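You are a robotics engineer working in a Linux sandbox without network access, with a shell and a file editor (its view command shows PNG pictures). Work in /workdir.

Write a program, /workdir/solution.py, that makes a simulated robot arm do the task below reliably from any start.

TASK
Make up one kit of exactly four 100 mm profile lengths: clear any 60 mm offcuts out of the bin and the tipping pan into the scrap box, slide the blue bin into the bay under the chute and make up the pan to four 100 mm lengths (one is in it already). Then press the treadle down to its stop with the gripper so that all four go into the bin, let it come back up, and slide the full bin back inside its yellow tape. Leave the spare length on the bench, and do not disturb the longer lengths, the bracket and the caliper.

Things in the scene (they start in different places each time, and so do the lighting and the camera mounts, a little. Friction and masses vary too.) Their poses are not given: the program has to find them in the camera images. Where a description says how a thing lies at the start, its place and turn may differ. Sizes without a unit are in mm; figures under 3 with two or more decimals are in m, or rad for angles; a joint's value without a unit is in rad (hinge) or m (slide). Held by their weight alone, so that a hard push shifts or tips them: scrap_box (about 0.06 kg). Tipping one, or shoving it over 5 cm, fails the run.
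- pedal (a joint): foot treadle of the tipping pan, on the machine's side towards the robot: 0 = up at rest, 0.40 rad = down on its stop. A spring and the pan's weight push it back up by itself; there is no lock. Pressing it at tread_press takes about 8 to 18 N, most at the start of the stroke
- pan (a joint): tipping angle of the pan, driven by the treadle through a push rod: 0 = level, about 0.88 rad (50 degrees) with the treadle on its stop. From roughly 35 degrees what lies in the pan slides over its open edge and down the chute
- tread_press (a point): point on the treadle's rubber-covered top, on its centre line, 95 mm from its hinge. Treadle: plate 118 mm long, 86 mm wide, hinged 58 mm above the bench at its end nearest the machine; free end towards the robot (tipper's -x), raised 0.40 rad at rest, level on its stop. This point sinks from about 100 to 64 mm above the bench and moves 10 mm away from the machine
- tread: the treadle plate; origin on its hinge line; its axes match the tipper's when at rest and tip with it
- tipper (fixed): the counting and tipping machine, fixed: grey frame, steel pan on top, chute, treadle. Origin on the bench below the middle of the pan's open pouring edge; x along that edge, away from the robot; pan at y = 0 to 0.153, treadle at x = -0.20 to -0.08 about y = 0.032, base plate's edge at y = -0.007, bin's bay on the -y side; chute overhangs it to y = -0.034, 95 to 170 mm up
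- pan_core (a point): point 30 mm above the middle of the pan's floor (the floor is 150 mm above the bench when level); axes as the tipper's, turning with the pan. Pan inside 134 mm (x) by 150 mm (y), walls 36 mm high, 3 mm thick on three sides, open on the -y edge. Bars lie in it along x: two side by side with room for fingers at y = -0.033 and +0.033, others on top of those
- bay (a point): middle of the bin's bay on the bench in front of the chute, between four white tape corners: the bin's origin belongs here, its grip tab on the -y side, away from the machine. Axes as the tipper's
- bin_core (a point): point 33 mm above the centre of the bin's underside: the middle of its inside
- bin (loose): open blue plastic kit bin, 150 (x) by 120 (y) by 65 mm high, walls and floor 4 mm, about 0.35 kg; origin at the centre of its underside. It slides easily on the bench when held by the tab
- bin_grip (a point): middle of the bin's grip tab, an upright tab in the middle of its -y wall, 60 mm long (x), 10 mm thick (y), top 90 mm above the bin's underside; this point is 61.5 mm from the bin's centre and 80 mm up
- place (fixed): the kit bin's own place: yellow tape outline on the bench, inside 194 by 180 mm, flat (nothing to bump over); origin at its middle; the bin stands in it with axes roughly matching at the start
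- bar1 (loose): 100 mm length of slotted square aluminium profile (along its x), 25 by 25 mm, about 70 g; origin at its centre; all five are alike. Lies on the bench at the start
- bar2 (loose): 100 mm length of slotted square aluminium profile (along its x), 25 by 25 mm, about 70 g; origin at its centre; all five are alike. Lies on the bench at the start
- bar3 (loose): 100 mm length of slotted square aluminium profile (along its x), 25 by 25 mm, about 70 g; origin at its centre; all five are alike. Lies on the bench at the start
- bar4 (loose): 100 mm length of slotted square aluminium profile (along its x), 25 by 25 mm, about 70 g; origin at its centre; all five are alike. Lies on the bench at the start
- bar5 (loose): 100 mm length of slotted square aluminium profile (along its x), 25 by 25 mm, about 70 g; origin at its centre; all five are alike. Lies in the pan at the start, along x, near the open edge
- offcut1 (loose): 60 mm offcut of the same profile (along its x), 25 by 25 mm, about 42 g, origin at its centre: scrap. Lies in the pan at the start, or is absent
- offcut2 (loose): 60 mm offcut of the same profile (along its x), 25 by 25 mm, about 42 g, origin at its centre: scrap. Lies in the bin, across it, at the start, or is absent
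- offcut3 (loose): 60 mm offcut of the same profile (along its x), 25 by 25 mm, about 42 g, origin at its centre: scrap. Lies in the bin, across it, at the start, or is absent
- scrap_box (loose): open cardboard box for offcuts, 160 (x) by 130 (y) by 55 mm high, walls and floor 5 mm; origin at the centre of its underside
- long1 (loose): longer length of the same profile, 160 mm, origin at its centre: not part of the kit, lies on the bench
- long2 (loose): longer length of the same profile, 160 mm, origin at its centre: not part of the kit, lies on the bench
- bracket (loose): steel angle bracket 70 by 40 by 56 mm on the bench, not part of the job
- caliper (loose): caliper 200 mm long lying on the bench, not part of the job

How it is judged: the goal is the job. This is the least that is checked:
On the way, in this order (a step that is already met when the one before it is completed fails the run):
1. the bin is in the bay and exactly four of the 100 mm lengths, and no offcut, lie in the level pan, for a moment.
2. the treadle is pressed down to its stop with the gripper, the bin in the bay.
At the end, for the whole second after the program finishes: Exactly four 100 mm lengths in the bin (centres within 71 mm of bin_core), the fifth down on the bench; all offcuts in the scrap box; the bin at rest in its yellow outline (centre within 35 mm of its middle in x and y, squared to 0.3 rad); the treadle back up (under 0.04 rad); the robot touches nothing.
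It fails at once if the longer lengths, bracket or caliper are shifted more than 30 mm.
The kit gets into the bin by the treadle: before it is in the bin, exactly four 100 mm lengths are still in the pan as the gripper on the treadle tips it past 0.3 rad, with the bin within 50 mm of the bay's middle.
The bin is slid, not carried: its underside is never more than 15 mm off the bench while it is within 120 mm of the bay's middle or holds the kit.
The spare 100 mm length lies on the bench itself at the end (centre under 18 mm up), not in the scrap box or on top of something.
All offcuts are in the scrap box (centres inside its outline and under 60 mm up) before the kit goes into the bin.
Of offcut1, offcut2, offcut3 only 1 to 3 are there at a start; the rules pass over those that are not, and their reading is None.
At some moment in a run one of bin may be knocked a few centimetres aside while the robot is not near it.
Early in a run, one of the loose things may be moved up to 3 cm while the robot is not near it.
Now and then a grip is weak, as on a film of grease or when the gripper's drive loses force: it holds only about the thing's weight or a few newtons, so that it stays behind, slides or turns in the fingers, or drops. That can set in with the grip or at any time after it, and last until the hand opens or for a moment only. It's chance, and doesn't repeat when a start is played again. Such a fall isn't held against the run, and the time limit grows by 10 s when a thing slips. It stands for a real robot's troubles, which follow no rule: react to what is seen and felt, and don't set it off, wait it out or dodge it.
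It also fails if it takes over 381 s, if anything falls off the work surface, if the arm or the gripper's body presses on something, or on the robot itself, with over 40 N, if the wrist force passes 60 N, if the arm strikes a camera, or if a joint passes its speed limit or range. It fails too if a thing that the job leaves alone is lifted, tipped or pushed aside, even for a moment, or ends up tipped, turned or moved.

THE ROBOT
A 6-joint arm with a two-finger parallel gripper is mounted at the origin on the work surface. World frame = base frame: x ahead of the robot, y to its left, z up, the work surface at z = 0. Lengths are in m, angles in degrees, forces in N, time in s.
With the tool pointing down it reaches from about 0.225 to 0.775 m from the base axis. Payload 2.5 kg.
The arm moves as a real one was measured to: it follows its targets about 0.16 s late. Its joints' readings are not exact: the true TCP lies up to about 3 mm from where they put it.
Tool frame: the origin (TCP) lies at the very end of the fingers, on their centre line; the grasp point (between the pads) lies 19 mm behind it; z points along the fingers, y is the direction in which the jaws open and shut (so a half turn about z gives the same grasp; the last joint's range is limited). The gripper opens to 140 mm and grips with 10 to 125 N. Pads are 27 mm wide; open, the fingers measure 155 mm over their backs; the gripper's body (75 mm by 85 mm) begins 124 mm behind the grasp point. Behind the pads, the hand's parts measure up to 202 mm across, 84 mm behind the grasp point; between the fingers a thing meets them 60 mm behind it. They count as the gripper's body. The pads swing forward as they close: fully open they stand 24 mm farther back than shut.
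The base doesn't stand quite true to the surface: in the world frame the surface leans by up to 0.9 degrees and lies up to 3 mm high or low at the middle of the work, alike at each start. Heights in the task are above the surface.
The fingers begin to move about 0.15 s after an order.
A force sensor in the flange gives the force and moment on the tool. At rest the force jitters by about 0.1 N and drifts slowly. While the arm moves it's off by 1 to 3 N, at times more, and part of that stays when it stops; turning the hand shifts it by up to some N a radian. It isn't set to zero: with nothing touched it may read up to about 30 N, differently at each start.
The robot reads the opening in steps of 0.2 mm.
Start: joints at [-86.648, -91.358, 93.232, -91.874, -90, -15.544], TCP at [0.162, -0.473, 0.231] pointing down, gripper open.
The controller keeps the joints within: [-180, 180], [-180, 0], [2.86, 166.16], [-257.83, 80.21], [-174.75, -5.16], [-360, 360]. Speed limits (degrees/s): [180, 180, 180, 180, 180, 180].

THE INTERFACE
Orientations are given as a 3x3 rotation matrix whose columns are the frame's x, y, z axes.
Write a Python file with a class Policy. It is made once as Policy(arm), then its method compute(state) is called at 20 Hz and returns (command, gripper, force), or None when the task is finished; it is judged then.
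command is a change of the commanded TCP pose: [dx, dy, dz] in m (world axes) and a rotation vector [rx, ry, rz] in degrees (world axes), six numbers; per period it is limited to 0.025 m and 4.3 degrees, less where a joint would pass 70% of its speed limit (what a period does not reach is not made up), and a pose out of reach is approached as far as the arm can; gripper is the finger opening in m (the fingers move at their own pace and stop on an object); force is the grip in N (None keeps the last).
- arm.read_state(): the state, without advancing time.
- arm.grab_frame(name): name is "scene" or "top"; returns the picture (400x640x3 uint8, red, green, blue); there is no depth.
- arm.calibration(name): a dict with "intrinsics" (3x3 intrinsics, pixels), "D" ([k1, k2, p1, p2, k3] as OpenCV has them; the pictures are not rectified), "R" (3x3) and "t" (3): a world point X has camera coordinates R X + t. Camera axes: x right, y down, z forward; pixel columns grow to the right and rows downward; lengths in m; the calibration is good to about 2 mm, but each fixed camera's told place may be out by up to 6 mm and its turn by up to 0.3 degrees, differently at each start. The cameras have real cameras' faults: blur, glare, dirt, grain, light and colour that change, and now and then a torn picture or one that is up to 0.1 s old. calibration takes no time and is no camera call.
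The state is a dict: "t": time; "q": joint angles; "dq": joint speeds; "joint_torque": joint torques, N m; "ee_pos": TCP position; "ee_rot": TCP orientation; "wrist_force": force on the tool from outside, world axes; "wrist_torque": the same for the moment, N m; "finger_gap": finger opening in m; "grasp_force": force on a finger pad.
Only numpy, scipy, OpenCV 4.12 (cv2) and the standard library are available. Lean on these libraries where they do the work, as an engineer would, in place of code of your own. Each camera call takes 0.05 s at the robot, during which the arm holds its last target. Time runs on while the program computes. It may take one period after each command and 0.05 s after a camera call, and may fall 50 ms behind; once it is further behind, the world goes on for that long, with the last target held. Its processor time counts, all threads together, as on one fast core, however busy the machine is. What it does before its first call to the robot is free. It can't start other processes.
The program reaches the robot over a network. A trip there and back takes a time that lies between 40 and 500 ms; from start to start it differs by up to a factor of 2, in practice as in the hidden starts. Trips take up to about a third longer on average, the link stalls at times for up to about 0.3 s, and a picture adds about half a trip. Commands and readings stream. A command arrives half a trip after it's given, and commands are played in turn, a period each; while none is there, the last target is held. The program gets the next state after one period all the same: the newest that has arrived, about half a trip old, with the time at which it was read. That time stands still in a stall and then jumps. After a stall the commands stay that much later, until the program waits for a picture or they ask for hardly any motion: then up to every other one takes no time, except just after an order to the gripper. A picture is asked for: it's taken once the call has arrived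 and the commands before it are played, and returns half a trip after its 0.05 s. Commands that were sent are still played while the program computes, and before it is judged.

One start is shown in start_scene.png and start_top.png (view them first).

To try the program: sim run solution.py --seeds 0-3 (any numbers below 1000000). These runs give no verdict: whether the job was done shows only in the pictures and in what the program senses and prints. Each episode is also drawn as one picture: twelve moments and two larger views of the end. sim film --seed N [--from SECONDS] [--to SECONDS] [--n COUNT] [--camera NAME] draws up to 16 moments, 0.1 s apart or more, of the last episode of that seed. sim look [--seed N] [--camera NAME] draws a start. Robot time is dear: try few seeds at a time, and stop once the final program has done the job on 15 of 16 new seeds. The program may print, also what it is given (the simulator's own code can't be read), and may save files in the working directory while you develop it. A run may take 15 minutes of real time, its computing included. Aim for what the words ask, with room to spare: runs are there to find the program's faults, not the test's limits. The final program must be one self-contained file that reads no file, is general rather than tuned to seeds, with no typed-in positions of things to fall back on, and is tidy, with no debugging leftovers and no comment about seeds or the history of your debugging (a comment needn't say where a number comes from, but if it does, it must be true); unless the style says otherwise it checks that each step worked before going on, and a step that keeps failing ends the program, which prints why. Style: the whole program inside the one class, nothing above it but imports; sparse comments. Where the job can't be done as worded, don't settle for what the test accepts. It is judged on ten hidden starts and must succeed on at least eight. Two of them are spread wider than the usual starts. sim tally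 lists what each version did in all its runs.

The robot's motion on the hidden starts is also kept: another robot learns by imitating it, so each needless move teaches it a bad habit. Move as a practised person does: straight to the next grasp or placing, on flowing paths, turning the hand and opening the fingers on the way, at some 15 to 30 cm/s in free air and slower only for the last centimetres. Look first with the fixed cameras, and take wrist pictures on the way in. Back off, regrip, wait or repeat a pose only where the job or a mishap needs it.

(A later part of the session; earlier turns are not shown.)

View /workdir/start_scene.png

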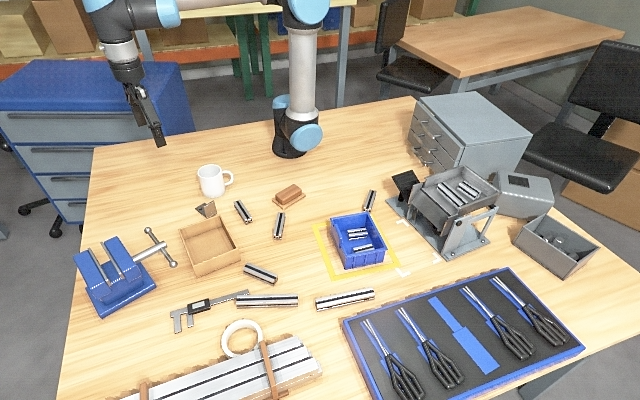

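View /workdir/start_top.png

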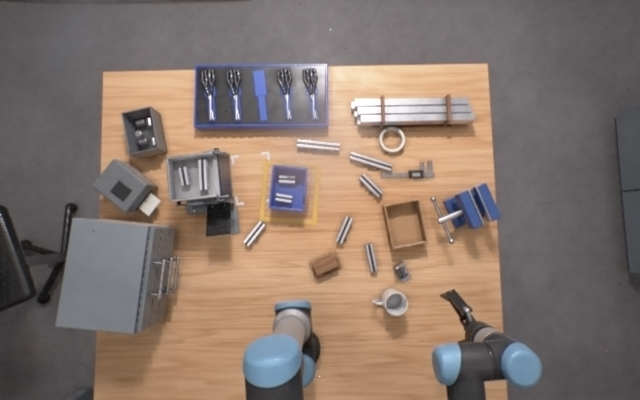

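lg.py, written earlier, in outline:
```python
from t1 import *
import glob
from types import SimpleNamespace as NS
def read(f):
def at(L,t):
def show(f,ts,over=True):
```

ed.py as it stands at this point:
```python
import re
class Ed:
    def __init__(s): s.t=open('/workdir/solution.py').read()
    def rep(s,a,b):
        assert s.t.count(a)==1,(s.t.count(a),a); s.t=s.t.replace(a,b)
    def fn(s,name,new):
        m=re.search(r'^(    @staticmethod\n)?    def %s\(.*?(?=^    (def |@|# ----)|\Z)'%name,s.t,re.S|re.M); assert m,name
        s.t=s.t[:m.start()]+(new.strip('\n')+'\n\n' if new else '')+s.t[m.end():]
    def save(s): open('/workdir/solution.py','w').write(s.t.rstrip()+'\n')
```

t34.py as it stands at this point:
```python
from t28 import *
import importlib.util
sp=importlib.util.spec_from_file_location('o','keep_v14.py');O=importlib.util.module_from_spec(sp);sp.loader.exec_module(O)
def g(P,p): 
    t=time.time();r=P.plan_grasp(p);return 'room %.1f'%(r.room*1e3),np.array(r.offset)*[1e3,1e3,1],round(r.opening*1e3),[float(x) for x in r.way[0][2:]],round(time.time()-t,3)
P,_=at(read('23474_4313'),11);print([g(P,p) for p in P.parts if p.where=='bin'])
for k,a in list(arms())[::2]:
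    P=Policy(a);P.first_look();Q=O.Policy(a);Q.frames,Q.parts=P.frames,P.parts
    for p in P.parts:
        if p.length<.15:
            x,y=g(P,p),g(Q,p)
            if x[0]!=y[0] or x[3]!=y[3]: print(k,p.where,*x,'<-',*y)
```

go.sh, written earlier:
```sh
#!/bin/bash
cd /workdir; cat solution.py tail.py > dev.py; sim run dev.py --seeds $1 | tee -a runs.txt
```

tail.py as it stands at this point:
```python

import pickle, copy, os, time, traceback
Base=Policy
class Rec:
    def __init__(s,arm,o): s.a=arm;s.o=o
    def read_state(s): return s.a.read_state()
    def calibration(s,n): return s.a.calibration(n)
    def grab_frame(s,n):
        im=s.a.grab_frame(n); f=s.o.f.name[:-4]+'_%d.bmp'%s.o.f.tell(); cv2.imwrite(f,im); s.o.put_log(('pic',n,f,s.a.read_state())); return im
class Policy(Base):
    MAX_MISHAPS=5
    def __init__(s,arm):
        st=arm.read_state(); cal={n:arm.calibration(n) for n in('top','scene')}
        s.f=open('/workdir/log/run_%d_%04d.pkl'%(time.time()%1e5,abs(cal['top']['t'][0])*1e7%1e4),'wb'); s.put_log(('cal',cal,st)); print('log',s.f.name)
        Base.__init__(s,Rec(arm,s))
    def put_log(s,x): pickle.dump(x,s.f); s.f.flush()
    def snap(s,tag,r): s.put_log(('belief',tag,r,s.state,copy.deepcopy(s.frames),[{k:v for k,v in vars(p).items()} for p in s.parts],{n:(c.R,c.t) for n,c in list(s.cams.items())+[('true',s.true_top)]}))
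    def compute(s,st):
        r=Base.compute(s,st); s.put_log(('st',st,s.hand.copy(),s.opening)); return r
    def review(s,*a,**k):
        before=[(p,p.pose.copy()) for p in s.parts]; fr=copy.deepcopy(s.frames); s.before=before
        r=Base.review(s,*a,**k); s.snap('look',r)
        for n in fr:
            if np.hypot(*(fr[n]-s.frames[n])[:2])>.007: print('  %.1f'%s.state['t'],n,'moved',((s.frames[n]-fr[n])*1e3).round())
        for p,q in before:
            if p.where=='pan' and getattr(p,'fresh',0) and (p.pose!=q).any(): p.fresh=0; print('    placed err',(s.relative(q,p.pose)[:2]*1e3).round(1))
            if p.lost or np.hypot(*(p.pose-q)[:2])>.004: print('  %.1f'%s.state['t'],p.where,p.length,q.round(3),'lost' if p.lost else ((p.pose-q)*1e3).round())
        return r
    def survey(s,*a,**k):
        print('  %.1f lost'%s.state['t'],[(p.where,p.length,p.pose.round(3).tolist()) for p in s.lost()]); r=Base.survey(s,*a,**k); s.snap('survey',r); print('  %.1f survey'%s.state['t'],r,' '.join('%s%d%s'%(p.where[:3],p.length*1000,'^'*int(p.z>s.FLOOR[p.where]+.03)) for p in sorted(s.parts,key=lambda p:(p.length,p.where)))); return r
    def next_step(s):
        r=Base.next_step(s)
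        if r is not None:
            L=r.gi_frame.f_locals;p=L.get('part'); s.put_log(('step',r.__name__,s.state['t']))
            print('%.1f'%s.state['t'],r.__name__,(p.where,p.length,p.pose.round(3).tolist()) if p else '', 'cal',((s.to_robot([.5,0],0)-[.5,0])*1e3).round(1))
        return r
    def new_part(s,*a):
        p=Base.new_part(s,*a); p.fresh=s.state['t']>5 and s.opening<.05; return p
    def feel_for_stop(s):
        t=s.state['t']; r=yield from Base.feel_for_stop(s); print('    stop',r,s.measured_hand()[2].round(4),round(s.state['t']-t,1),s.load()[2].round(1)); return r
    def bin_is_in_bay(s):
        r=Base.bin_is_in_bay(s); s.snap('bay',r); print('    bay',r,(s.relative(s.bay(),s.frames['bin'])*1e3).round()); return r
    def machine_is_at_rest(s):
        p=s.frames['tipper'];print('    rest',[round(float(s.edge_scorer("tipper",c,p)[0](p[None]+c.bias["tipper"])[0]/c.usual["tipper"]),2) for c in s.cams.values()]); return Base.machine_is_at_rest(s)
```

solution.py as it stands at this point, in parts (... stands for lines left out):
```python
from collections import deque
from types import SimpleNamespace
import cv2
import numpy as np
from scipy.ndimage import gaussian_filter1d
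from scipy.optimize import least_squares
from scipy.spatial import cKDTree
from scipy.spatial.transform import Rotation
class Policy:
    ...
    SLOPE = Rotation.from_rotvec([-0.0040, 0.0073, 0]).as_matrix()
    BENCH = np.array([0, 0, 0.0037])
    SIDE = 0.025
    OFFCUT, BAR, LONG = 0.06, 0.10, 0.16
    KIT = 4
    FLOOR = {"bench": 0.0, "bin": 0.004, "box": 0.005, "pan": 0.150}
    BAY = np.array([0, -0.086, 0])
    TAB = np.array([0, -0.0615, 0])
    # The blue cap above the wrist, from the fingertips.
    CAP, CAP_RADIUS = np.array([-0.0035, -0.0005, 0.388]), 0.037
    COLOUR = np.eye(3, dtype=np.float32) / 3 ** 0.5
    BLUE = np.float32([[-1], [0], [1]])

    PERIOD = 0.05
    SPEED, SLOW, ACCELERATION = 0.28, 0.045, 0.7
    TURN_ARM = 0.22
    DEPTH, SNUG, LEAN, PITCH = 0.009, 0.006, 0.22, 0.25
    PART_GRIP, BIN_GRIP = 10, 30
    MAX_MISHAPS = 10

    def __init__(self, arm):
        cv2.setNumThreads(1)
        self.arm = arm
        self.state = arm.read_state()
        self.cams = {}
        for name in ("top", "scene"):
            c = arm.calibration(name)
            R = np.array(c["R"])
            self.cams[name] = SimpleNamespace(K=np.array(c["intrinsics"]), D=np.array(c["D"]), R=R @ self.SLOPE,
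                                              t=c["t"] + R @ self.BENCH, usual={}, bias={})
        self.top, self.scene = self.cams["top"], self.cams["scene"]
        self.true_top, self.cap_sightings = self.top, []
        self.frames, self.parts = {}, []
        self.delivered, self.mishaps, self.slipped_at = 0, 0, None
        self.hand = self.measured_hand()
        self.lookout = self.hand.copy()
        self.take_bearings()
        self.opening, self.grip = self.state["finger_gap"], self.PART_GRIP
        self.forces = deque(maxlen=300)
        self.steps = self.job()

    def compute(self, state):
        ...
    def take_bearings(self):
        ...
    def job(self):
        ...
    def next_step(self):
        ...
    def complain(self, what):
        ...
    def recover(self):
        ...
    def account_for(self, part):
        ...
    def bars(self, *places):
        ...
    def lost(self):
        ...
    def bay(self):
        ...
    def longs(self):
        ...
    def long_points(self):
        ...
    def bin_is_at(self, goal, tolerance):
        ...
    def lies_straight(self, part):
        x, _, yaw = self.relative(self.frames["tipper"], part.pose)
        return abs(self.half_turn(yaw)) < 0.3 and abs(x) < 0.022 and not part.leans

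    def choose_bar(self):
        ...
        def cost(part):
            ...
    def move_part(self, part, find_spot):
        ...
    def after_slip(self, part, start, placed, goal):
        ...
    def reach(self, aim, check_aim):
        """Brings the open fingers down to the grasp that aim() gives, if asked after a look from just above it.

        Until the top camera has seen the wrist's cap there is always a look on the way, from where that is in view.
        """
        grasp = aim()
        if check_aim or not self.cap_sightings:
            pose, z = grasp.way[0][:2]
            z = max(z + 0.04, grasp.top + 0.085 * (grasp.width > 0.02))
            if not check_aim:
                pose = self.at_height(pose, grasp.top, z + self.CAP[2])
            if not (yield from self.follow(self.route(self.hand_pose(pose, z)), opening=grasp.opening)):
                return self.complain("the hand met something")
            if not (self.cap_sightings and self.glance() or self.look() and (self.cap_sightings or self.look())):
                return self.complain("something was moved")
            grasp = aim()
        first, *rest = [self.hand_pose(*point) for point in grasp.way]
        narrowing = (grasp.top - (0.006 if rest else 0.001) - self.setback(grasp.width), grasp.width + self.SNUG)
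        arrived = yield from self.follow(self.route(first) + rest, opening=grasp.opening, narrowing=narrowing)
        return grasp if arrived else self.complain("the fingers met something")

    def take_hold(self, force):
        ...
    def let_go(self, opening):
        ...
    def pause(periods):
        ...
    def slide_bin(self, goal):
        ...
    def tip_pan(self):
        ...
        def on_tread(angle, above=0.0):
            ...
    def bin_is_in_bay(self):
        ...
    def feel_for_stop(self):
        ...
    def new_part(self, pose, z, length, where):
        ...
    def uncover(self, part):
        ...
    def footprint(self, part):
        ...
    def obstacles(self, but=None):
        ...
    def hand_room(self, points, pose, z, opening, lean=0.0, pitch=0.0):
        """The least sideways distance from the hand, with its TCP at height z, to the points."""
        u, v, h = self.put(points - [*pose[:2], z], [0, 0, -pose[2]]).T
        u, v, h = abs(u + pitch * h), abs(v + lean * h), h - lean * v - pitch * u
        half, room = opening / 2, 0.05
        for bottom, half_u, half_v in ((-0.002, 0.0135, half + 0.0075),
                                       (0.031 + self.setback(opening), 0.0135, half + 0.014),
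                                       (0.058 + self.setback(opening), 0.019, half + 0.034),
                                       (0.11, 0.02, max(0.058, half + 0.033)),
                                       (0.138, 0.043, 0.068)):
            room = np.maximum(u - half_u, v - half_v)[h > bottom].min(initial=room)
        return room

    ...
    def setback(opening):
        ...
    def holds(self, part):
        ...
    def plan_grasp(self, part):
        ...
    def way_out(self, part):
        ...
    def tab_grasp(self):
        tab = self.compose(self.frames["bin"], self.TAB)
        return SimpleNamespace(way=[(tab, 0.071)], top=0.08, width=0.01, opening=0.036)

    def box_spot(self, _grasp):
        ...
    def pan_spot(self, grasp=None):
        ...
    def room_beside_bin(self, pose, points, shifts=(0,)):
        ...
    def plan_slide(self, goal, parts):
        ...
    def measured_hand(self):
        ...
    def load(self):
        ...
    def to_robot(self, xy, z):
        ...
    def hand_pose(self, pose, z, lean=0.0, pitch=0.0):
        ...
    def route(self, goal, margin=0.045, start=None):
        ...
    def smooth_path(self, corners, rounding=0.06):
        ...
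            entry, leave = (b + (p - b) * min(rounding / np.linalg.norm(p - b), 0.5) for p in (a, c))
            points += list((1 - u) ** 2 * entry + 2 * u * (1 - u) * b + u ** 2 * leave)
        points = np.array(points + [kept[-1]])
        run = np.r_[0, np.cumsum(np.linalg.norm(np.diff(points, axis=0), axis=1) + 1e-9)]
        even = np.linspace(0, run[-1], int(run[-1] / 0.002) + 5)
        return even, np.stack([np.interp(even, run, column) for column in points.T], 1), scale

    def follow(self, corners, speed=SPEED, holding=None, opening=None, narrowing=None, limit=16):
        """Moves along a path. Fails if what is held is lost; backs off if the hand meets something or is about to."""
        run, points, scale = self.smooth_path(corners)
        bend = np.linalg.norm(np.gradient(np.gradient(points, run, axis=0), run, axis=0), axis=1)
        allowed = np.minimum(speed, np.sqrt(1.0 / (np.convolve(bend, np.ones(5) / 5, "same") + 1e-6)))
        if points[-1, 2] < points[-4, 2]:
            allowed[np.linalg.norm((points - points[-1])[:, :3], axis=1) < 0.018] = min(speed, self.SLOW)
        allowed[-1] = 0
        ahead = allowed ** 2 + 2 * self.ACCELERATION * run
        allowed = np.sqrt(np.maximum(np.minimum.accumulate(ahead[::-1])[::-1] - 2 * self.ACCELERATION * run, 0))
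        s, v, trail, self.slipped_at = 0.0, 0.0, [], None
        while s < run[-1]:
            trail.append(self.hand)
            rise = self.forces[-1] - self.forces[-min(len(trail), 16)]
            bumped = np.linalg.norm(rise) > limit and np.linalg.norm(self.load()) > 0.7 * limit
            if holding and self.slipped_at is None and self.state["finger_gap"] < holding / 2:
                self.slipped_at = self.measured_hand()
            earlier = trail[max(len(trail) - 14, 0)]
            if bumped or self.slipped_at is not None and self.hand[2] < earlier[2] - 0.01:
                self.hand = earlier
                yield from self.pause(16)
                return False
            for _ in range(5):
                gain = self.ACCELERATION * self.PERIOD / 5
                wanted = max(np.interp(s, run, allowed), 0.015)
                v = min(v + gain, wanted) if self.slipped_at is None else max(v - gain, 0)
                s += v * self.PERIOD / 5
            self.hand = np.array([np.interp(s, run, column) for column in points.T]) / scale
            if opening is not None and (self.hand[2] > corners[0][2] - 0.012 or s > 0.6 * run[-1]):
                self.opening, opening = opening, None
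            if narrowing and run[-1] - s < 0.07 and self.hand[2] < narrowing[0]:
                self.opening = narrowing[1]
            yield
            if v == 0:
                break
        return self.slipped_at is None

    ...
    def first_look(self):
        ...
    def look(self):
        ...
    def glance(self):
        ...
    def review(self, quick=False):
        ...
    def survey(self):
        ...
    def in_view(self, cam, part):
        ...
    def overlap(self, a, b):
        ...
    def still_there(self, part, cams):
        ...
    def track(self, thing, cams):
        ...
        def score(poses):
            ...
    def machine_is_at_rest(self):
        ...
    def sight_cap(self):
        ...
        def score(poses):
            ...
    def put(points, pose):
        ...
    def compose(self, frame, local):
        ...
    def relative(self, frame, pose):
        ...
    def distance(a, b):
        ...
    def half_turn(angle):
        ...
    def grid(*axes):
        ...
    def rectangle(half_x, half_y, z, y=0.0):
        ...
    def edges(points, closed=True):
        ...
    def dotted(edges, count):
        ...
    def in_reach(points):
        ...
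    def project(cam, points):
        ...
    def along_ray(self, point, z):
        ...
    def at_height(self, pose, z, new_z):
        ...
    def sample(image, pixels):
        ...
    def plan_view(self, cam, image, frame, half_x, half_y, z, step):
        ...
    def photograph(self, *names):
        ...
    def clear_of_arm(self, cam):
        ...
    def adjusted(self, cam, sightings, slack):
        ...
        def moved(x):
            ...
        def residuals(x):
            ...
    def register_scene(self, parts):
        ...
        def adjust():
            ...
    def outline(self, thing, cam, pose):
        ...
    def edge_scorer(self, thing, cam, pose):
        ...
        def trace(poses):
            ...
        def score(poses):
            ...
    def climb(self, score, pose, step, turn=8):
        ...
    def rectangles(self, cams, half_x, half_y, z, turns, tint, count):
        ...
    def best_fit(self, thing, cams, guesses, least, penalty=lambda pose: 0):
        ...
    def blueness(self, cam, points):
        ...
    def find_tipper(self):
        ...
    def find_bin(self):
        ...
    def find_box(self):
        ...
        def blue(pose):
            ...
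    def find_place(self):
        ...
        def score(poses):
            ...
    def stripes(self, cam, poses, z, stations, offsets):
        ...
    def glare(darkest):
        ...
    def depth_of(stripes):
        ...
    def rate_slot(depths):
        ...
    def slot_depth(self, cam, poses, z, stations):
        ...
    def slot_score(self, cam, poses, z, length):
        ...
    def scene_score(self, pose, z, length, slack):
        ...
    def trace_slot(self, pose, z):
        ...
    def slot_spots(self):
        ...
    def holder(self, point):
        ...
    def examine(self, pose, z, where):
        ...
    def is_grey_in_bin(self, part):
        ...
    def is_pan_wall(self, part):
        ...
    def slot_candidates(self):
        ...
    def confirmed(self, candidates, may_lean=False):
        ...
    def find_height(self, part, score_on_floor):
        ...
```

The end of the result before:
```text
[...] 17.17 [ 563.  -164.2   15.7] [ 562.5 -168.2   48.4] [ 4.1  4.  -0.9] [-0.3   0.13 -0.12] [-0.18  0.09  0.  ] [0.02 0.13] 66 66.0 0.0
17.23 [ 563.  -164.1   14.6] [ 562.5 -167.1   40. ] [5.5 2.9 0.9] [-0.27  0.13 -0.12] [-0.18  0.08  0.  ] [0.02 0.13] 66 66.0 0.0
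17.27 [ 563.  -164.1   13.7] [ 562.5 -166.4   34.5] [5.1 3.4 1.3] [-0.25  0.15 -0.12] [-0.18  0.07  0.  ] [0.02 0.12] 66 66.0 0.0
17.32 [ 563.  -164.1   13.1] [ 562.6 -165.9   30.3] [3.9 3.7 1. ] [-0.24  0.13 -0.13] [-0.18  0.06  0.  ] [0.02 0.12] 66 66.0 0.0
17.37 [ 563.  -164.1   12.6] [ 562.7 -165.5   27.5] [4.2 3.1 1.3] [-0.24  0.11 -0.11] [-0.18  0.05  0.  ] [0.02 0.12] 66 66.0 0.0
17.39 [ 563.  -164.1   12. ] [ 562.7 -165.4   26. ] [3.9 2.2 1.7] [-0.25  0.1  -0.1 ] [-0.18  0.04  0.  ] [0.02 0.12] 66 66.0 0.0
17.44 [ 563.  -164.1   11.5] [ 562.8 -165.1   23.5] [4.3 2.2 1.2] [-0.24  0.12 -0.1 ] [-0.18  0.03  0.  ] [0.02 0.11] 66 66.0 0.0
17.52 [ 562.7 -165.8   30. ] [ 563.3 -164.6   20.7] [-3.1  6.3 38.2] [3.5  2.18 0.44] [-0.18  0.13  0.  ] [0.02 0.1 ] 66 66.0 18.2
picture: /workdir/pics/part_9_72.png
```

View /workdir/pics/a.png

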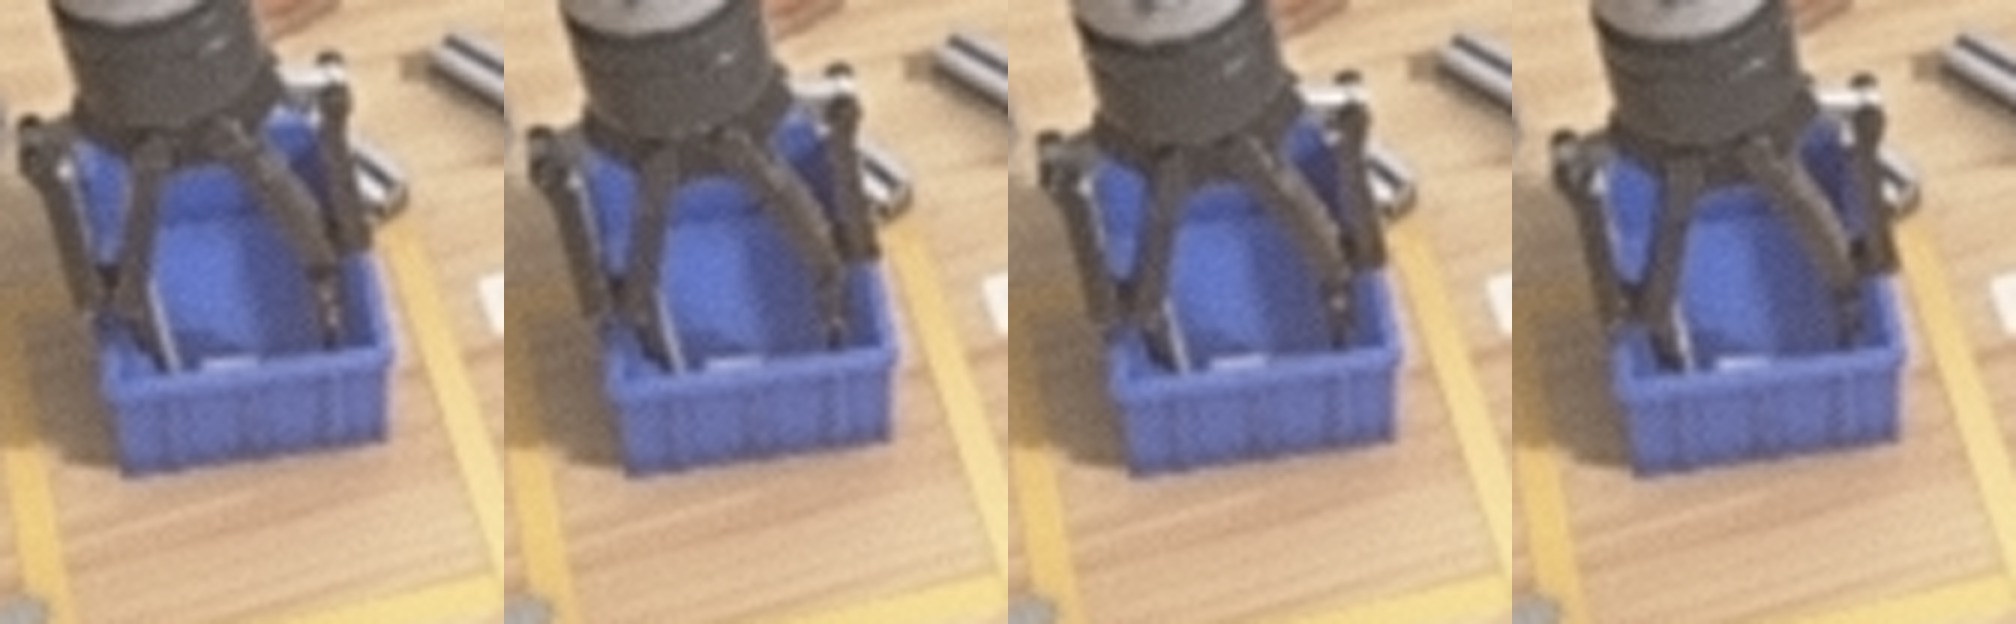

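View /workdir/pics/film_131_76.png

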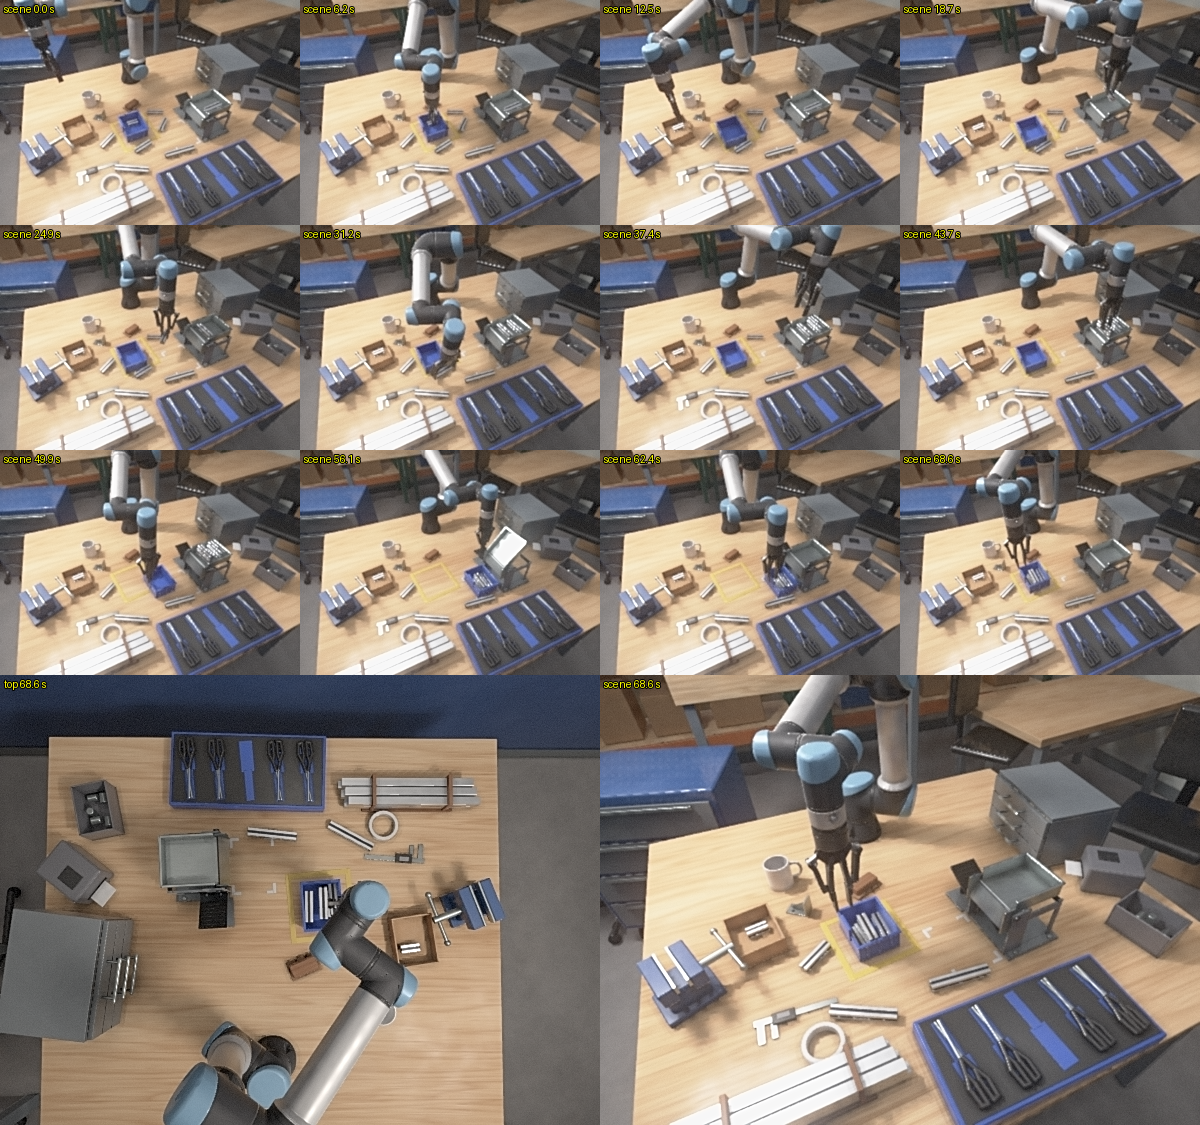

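```bash
cd /workdir && export OPENBLAS_NUM_THREADS=1 && cat > t35.py <<'EOF'
from lg import *
np.set_printoptions(precision=4,suppress=True)
for f,t0,t1 in (('23771_2497',79,83),('23771_8126',70.5,74.5),('23771_5827',54.5,58.5)):
    S=[x[1] for x in read(f) if x[0]=='st' and t0<x[1]['t']<t1]
    F=np.array([s['wrist_force'] for s in S]);T=np.array([s['wrist_torque'] for s in S]);F-=F.mean(0);T-=T.mean(0)
    A=np.stack([np.cross(e,F).ravel() for e in np.eye(3)],1);r,res,*_=np.linalg.lstsq(A,T.ravel(),rcond=None);print(r,F.std(0),np.sqrt(res/len(A)))
EOF
python3 t35.py
```

```text
[-0.0272 -0.0082 -0.3209] [2.4988 0.8578 4.872 ] [0.0755]
[-0.0264 -0.0007 -0.3144] [2.7293 0.4291 5.2482] [0.0882]
[-0.0194  0.0037 -0.3304] [2.7804 0.6634 5.6247] [0.0719]
```

```bash
cd /workdir && export OPENBLAS_NUM_THREADS=1 && cat > e37.py <<'EOF'
from ed import Ed
e=Ed()
e.rep("(0.058 + self.setback(opening), 0.019, half + 0.034),","(0.063 + self.setback(opening), 0.019, half + 0.032),")
e.rep('''        first, *rest = [self.hand_pose(*point) for point in grasp.way]
        narrowing = (grasp.top - (0.006 if rest else 0.001) - self.setback(grasp.width), grasp.width + self.SNUG)
        arrived = yield from self.follow(self.route(first) + rest, opening=grasp.opening, narrowing=narrowing)
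        return grasp if arrived else self.complain("the fingers met something")
''','''        return grasp if (yield from self.enter(grasp)) else self.complain("the fingers met something")

    def enter(self, grasp):
        """Lowers the fingers around a thing. Where room is tight they feel their way past its top."""
        first, *rest = [self.hand_pose(*point) for point in grasp.way]
        level, tilt = grasp.top - self.setback(grasp.width), abs(first[4]) * grasp.opening / 2
        narrowing = level - tilt - 0.002, grasp.width + self.SNUG
        wary = (narrowing[0], level + tilt + 0.004) if grasp.room < 0.005 else None
        way = self.route(first) + rest
        for _ in range(4):
            if (yield from self.follow(way, opening=grasp.opening, narrowing=narrowing, wary=wary)):
                return True
            if not wary or self.hand[2] > wary[1]:
                break
            step = self.sidestep()
            way = [self.hand + [0, 0, 0.002, 0, 0, 0], self.hand + step] + [p + step for p in way if p[2] < self.hand[2]]
        return False

    def sidestep(self):
        """A small step after a bump: towards a finger that landed on its pad, away from one that struck a rim."""
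        force, moment = (self.bump[key] - self.state[key] for key in ("wrist_force", "wrist_torque"))
        _, jaws, fingers = self.state["ee_rot"].T
        lever = np.cross(force, moment - np.cross(self.SENSOR_TO_TIPS * fingers, force))
        side = np.sign(lever @ jaws) * (1 if self.bump["grasp_force"] > 1 else -1)
        return np.r_[0.003 * side * jaws[:2], 0, 0, 0, 0]
''')
e.rep("top=0.08, width=0.01, opening=0.036)","top=0.08, width=0.01, opening=0.036, room=0.013)")
e.rep('''    TURN_ARM = 0.22
''','''    TURN_ARM, SENSOR_TO_TIPS = 0.22, 0.31
''')
e.rep("self.delivered, self.mishaps, self.slipped_at = 0, 0, None","self.delivered, self.mishaps, self.slipped_at, self.bump = 0, 0, None, None")
e.rep('''narrowing=None, limit=16):
        """Moves along a path. Fails if what is held is lost; backs off if the hand meets something or is about to."""
''','''narrowing=None, wary=None, limit=16):
        """Moves along a path. Fails if what is held is lost; backs off if the hand meets something or is about to.

        Between the wary heights it keeps within 1.5 mm of the arm, so that a bump stays gentle.
        """
''')
e.rep('''        allowed[-1] = 0
''','''        if wary:
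            allowed[(wary[0] < points[:, 2]) & (points[:, 2] < wary[1] + 0.002)] = 0.015
        allowed[-1] = 0
''')
e.rep('''            bumped = np.linalg.norm(rise) > limit and np.linalg.norm(self.load()) > 0.7 * limit
''','''            feeling = wary and wary[0] < self.hand[2] < wary[1]
            bumped = min(np.linalg.norm(rise), np.linalg.norm(self.load()) / 0.7) > (8 if feeling else limit)
''')
e.rep('''                self.hand = earlier
                yield from self.pause(16)
                return False
''','''                self.hand, self.bump = earlier, self.state
                yield from self.pause(16)
                return False
            if feeling and self.measured_hand()[2] - self.hand[2] > 0.001:
                yield
                continue
''')
e.save()
EOF
python3 e37.py; awk 'length>120{print NR": "length": "$0}' solution.py; python3 t34.py | head -1; python3 lg.py tr 23771_2497 23 26 3
```

```text
269: 121:             way = [self.hand + [0, 0, 0.002, 0, 0, 0], self.hand + step] + [p + step for p in way if p[2] < self.hand[2]]
[('room 3.0', array([0.  , 0.  , 1.65]), 71, [-0.22], 0.07)]
23.04 [538.2 -40.8 136.2] [ 463.6 -127.6  155.6] [ 0.9 -1.5 -9.6] [-0.   -0.09  0.01] [-1.54  0.    0.  ] [ 0. -0.] 36 35.9 0.0
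23.16 [552.5 -24.5 129.2] [ 484.7 -103.5  150.7] [ 1.  -1.3 -9.6] [-0.02 -0.1   0.01] [-1.55  0.    0.  ] [ 0. -0.] 36 35.9 0.0
23.32 [557.2 -19.1 124.5] [513.1 -70.8 143.9] [ 0.4 -0.4 -9. ] [ 0.04 -0.13 -0.01] [-1.55  0.    0.  ] [ 0. -0.] 36 35.9 0.0
23.49 [560.4 -15.4 119.8] [539.2 -40.4 135.4] [ 0.3  0.5 -8.7] [ 0.08 -0.2  -0.  ] [-1.55  0.    0.  ] [-0.  0.] 36 35.9 0.0
23.64 [563.5 -11.9 115.4] [551.6 -25.6 128.8] [-0.1  0.9 -9.1] [ 0.07 -0.17  0.01] [-1.55  0.    0.  ] [-0.  0.] 36 35.9 0.0
23.78 [563.9 -11.4 114.4] [556.9 -19.4 124.1] [-0.1 -0.3 -9.5] [-0.01 -0.11 -0.01] [-1.56  0.    0.  ] [-0.  0.] 36 35.9 0.0
24.32 [563.9 -11.4 110.4] [563.8 -11.5 114.8] [ 0.1  0.1 -9.6] [-0.03 -0.11  0.01] [-1.56  0.06  0.  ] [-0.  0.] 36 35.9 0.0
24.47 [563.9 -11.4 100.6] [563.9 -11.5 114.7] [ 0.1  0.2 -9.7] [-0.   -0.13 -0.01] [-1.56  0.18  0.  ] [0. 0.] 36 35.9 0.0
24.61 [564.1 -11.3  82.9] [564.2 -11.5 113. ] [ 0.6 -1.  -9.2] [-0.02 -0.14  0.01] [-1.56  0.22  0.  ] [0.03 0.  ] 36 35.9 0.0
24.76 [568.7 -11.2  53.1] [564.6 -11.6 107.3] [ 0.9  0.1 -8.9] [-0.01  0.08 -0.  ] [-1.56  0.22  0.  ] [0.1 0. ] 36 35.9 0.0
24.88 [573.1 -11.1  32.4] [564.3 -11.5  98.5] [-0.5  0.8 -9.3] [-0.02  0.35  0.01] [-1.56  0.21  0.  ] [0.17 0.  ] 36 35.9 0.0
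25.07 [574.5 -11.1  25.6] [566.  -11.5  74.1] [-0.1  0.4 -9.1] [-0.02  0.38 -0.01] [-1.56  0.19  0.  ] [0.21 0.  ] 36 35.9 0.0
25.22 [575.4 -11.1  21.1] [570.  -11.3  48.2] [-0.6  0.6 -9.8] [-0.01  0.4   0.02] [-1.56  0.17  0.  ] [0.21 0.  ] 31 35.9 0.0
25.37 [575.9 -11.1  18. ] [572.9 -11.2  32.6] [ 0.8  0.2 -9.7] [-0.01  0.34 -0.01] [-1.56  0.14  0.  ] [0.2 0. ] 31 35.9 0.0
25.51 [576.  -11.1  16.3] [574.4 -11.1  25.5] [ 0.3 -0.2 -9.3] [-0.    0.29 -0.  ] [-1.56  0.11  0.  ] [0.19 0.  ] 31 35.9 0.0
25.66 [576.  -11.1  15.3] [575.3 -11.1  20.9] [ 0.7 -0.1 -8.5] [-0.02  0.22  0.  ] [-1.56  0.08  0.  ] [0.16 0.  ] 31 31.1 0.0
25.82 [576.  -11.   14.4] [575.8 -11.1  17.9] [ 0.3 -0.3 -9.7] [-0.01  0.19 -0.  ] [-1.56  0.05  0.  ] [0.14 0.  ] 31 31.1 0.0
25.95 [576.  -11.   13.4] [576.  -11.1  16.4] [ 0.2 -0.7 -9.5] [ 0.    0.12 -0.01] [-1.56  0.02  0.  ] [0.11 0.  ] 31 31.1 0.0
```

```bash
cd /workdir && export OPENBLAS_NUM_THREADS=1 && cat > e38.py <<'EOF'
from ed import Ed
e=Ed()
e.rep('''            if not wary or self.hand[2] > wary[1]:
                break
            step = self.sidestep()
            way = [self.hand + [0, 0, 0.002, 0, 0, 0], self.hand + step] + [p + step for p in way if p[2] < self.hand[2]]
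''','''            if not wary or self.hand[2] > wary[1] + 0.005:
                break
            step = self.sidestep()
            way = [self.hand + step] + [point + step for point in way if point[2] < self.hand[2]]
''')
e.rep('''                self.hand, self.bump = earlier, self.state
''','''                self.hand, self.bump = earlier + [0, 0, 0.0015 * feeling, 0, 0, 0], self.state
''')
e.rep("feeling = wary and wary[0] < self.hand[2] < wary[1]","feeling = wary is not None and wary[0] < self.hand[2] < wary[1]")
e.rep("return np.r_[0.003 * side * jaws[:2], 0, 0, 0, 0]","return np.r_[0.003 * side * jaws[:2], 0, 0, 0, 0]")
e.save()
EOF
python3 e38.py; cat >> tail.py <<'EOF'
    def sidestep(s):
        r=Base.sidestep(s); print('    %.1f sidestep'%s.state['t'],(r[:2]*1e3).round(1),(s.bump['wrist_force']-s.state['wrist_force']).round(1),s.bump['grasp_force'],s.hand[2].round(4)); return r
EOF
./go.sh 72 | grep -v "placed err"
```

```text
seed 72: ran (92.71 s, 1.7 s of it while the program computed)
  peaks (forces smoothed over 0.04 s; joint_speed as a share of its limit): {'wrist_N': 30.77, 'joint_speed': 0.38}
  printed:
    log /workdir/log/run_24090_4313.pkl
    0.7 move_part ('bin', 0.06, [0.537, -0.15, 1.455]) cal [-0.  0.]
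      11.5 lost [('bench', 0.1, [0.425, -0.088, 0.406]), ('bin', 0.06, [0.61, -0.161, 1.372])]
      11.5 survey True bin60 box60 pan60 ben100 ben100 ben100 ben100 pan100 ben160 ben160
      11.5 bin moved [-58.   3. -50.]
      11.5 bin 0.06 [ 0.61  -0.161  1.372] [-41.   0. -40.]
    11.5 move_part ('bin', 0.06, [0.569, -0.161, 1.332]) cal [-6.  -3.2]
        22.0 sidestep [0.5 2.9] [-1.8  1.2  8. ] 3.9233687304658815 0.0227
        24.3 sidestep [0.5 2.9] [-4.6  2.4 22.1] 10.546625382557977 0.0204
    30.0 move_part ('pan', 0.06, [0.643, 0.213, 0.339]) cal [-5.6 -2.9]
    40.1 move_part ('bench', 0.1, [0.425, -0.088, 0.406]) cal [-5.9 -3.5]
    47.9 move_part ('bench', 0.1, [0.421, 0.018, 0.546]) cal [-6.3 -3.6]
    55.3 move_part ('bench', 0.1, [0.518, -0.336, 2.752]) cal [-6.4 -3.5]
      59.7 pan 0.1 [ 0.646  0.213 -0.055] [ 3. -3.  0.]
    64.2 slide_bin  cal [-6.4 -3.7]
      69.0 pan 0.1 [0.636 0.152 0.172] [-2. -3. 35.]
    71.0 move_part ('pan', 0.1, [0.634, 0.148, 0.207]) cal [-6.4 -3.8]
    75.3 tip_pan  cal [-6.5 -3.9]
        bay True [ -1.  -1. -40.]
        stop True 0.0607 2.5 16.4
    82.9 slide_bin  cal [-6.5 -3.9]
      91.0 lost []
      91.0 survey True box60 box60 box60^ ben100 ben160 ben160
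        rest [1.0, 0.99]
    Done: the kit is in the bin and the bin is in its place.
seed 72 drawn, picture: /workdir/pics/film_132_72.png
1 run
```

View /workdir/pics/film_132_72.png

```bash
cd /workdir && export OPENBLAS_NUM_THREADS=1 && cat > t36.py <<'EOF'
from lg import *
np.set_printoptions(precision=3,suppress=True)
for x in read('24090_4313'):
    if x[0]=='belief' and x[1]=='look':
        T=x[4]['tipper'];P=Policy.__new__(Policy)
        print('%.1f'%x[3]['t'],[(np.r_[P.relative(T,p['pose']),p['z']].round(3).tolist(),p['covered']) for p in x[5] if p['where']=='pan' and p['length']>.07])
EOF
python3 t36.py
```

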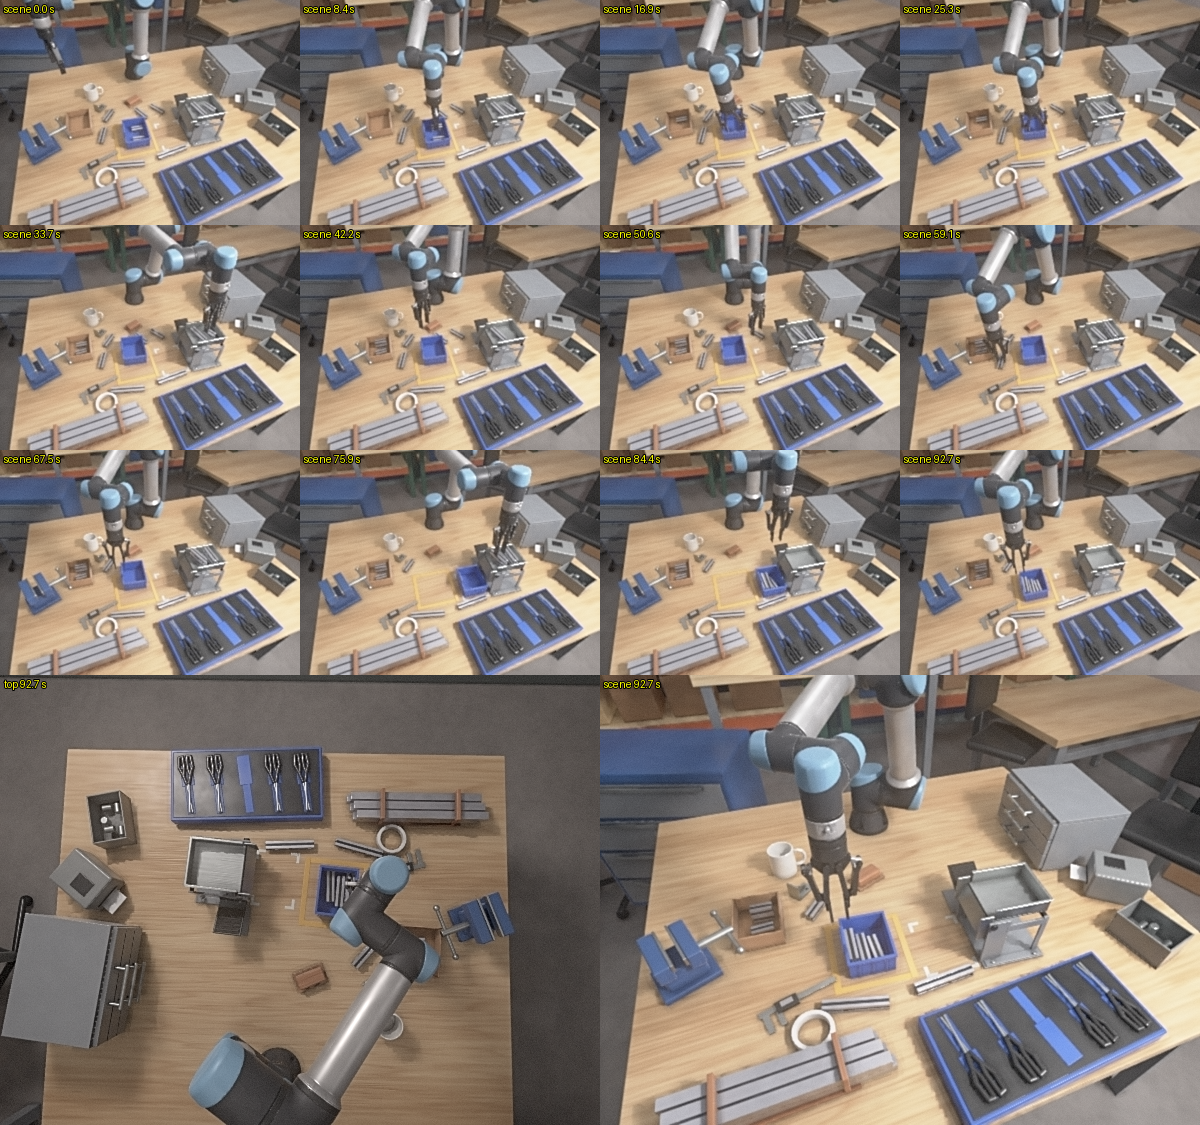

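```text
0.7 [([-0.0, 0.044, 0.267, 0.175], False)]
4.8 [([-0.0, 0.044, 0.267, 0.175], False)]
7.8 [([-0.0, 0.044, 0.267, 0.175], False)]
11.5 [([-0.0, 0.044, 0.267, 0.175], False)]
15.2 [([-0.0, 0.044, 0.267, 0.175], False)]
26.3 [([-0.0, 0.044, 0.267, 0.175], False)]
30.0 [([-0.0, 0.044, 0.267, 0.175], False)]
35.1 [([-0.0, 0.044, 0.267, 0.175], False)]
40.1 [([-0.001, 0.044, 0.267, 0.175], False)]
43.9 [([-0.0, 0.044, 0.267, 0.175], False)]
47.9 [([-0.0, 0.044, 0.267, 0.175], False), ([0.0, 0.108, 0.0, 0.175], False)]
51.5 [([-0.001, 0.044, 0.267, 0.175], False), ([0.003, 0.106, 0.04, 0.175], False)]
55.3 [([-0.001, 0.044, 0.267, 0.175], False), ([0.003, 0.106, 0.04, 0.175], True), ([0.003, 0.106, 0.04, 0.2], False)]
59.7 [([-0.0, 0.044, 0.267, 0.175], False), ([0.003, 0.106, 0.04, 0.175], True), ([0.006, 0.104, 0.04, 0.2], False)]
64.2 [([-0.0, 0.044, 0.267, 0.175], True), ([0.003, 0.106, 0.04, 0.175], True), ([0.006, 0.104, 0.04, 0.2], False), ([-0.0, 0.044, 0.267, 0.2], False)]
67.2 [([-0.0, 0.044, 0.267, 0.175], True), ([0.003, 0.106, 0.04, 0.175], True), ([0.006, 0.104, 0.04, 0.2], False), ([-0.0, 0.044, 0.267, 0.2], False)]
69.0 [([-0.0, 0.044, 0.267, 0.175], True), ([0.003, 0.106, 0.04, 0.175], True), ([0.006, 0.104, 0.04, 0.2], False), ([-0.002, 0.041, 0.302, 0.2], False)]
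74.0 [([-0.0, 0.044, 0.267, 0.175], False), ([0.003, 0.106, 0.04, 0.175], True), ([0.006, 0.104, 0.04, 0.2], False)]
75.3 [([-0.0, 0.044, 0.267, 0.175], True), ([0.003, 0.106, 0.04, 0.175], True), ([0.006, 0.104, 0.04, 0.2], False), ([-0.0, 0.044, 0.267, 0.2], False)]
85.7 []
87.3 []
91.0 []
```

```bash
cd /workdir && export OPENBLAS_NUM_THREADS=1 && cat > e39.py <<'EOF'
from ed import Ed
e=Ed()
e.rep('''        return abs(self.half_turn(yaw)) < 0.3 and abs(x) < 0.022 and not part.leans
''','''        stacked = part.z > self.FLOOR["pan"] + 1.2 * self.SIDE
        return abs(self.half_turn(yaw)) < 0.3 + 0.1 * stacked and abs(x) < 0.022 and not part.leans
''')
e.save()
EOF
python3 e39.py; cp solution.py keep_v15.py; sim run solution.py --seeds 100-103 | tee -a runs.txt; cat ends.py
```

```text
seed 100: ran (88.73 s, 2.29 s of it while the program computed)
  peaks (forces smoothed over 0.04 s; joint_speed as a share of its limit): {'wrist_N': 28.86, 'joint_speed': 0.37}
  printed:
    9.5 s: the piece slipped out of the fingers
    Done: the kit is in the bin and the bin is in its place.
seed 101: ran (82.1 s, 2.12 s of it while the program computed)
  peaks (forces smoothed over 0.04 s; joint_speed as a share of its limit): {'wrist_N': 29.16, 'joint_speed': 0.27}
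  printed:
    18.9 s: the piece slipped out of the fingers
    Done: the kit is in the bin and the bin is in its place.
seed 102: ran (63.98 s, 1.72 s of it while the program computed)
  peaks (forces smoothed over 0.04 s; joint_speed as a share of its limit): {'wrist_N': 25.5, 'joint_speed': 0.39}
  printed:
    Done: the kit is in the bin and the bin is in its place.
seed 103: ran (85.12 s, 2.44 s of it while the program computed)
  peaks (forces smoothed over 0.04 s; joint_speed as a share of its limit): {'wrist_N': 26.79, 'joint_speed': 0.28}
  printed:
    Done: the kit is in the bin and the bin is in its place.
seed 100 drawn, picture: /workdir/pics/film_136_100.png
seed 101 drawn, picture: /workdir/pics/film_136_101.png
seed 102 drawn, picture: /workdir/pics/film_136_102.png
seed 103 drawn, picture: /workdir/pics/film_136_103.png
4 run
import sys,cv2,numpy as np
ims=[]
for f in sys.argv[1:]:
    im=cv2.imread(f);h=im.shape[0]-675
    a=cv2.resize(im[675+40:675+340,80:500],None,fx=1.3,fy=1.3,interpolation=cv2.INTER_CUBIC);b=cv2.resize(im[675+130:675+430,640:1200],None,fx=1.3,fy=1.3,interpolation=cv2.INTER_CUBIC)
    z=np.hstack([a,b]);cv2.putText(z,f.split('_')[-1][:-4],(5,25),0,.9,(0,255,255),2);ims.append(z)
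cv2.imwrite('pics/ends.png',np.vstack(ims))
```

```bash
cd /workdir && python3 ends.py pics/film_136_10{0,1,2,3}.png
```

View /workdir/pics/ends.png

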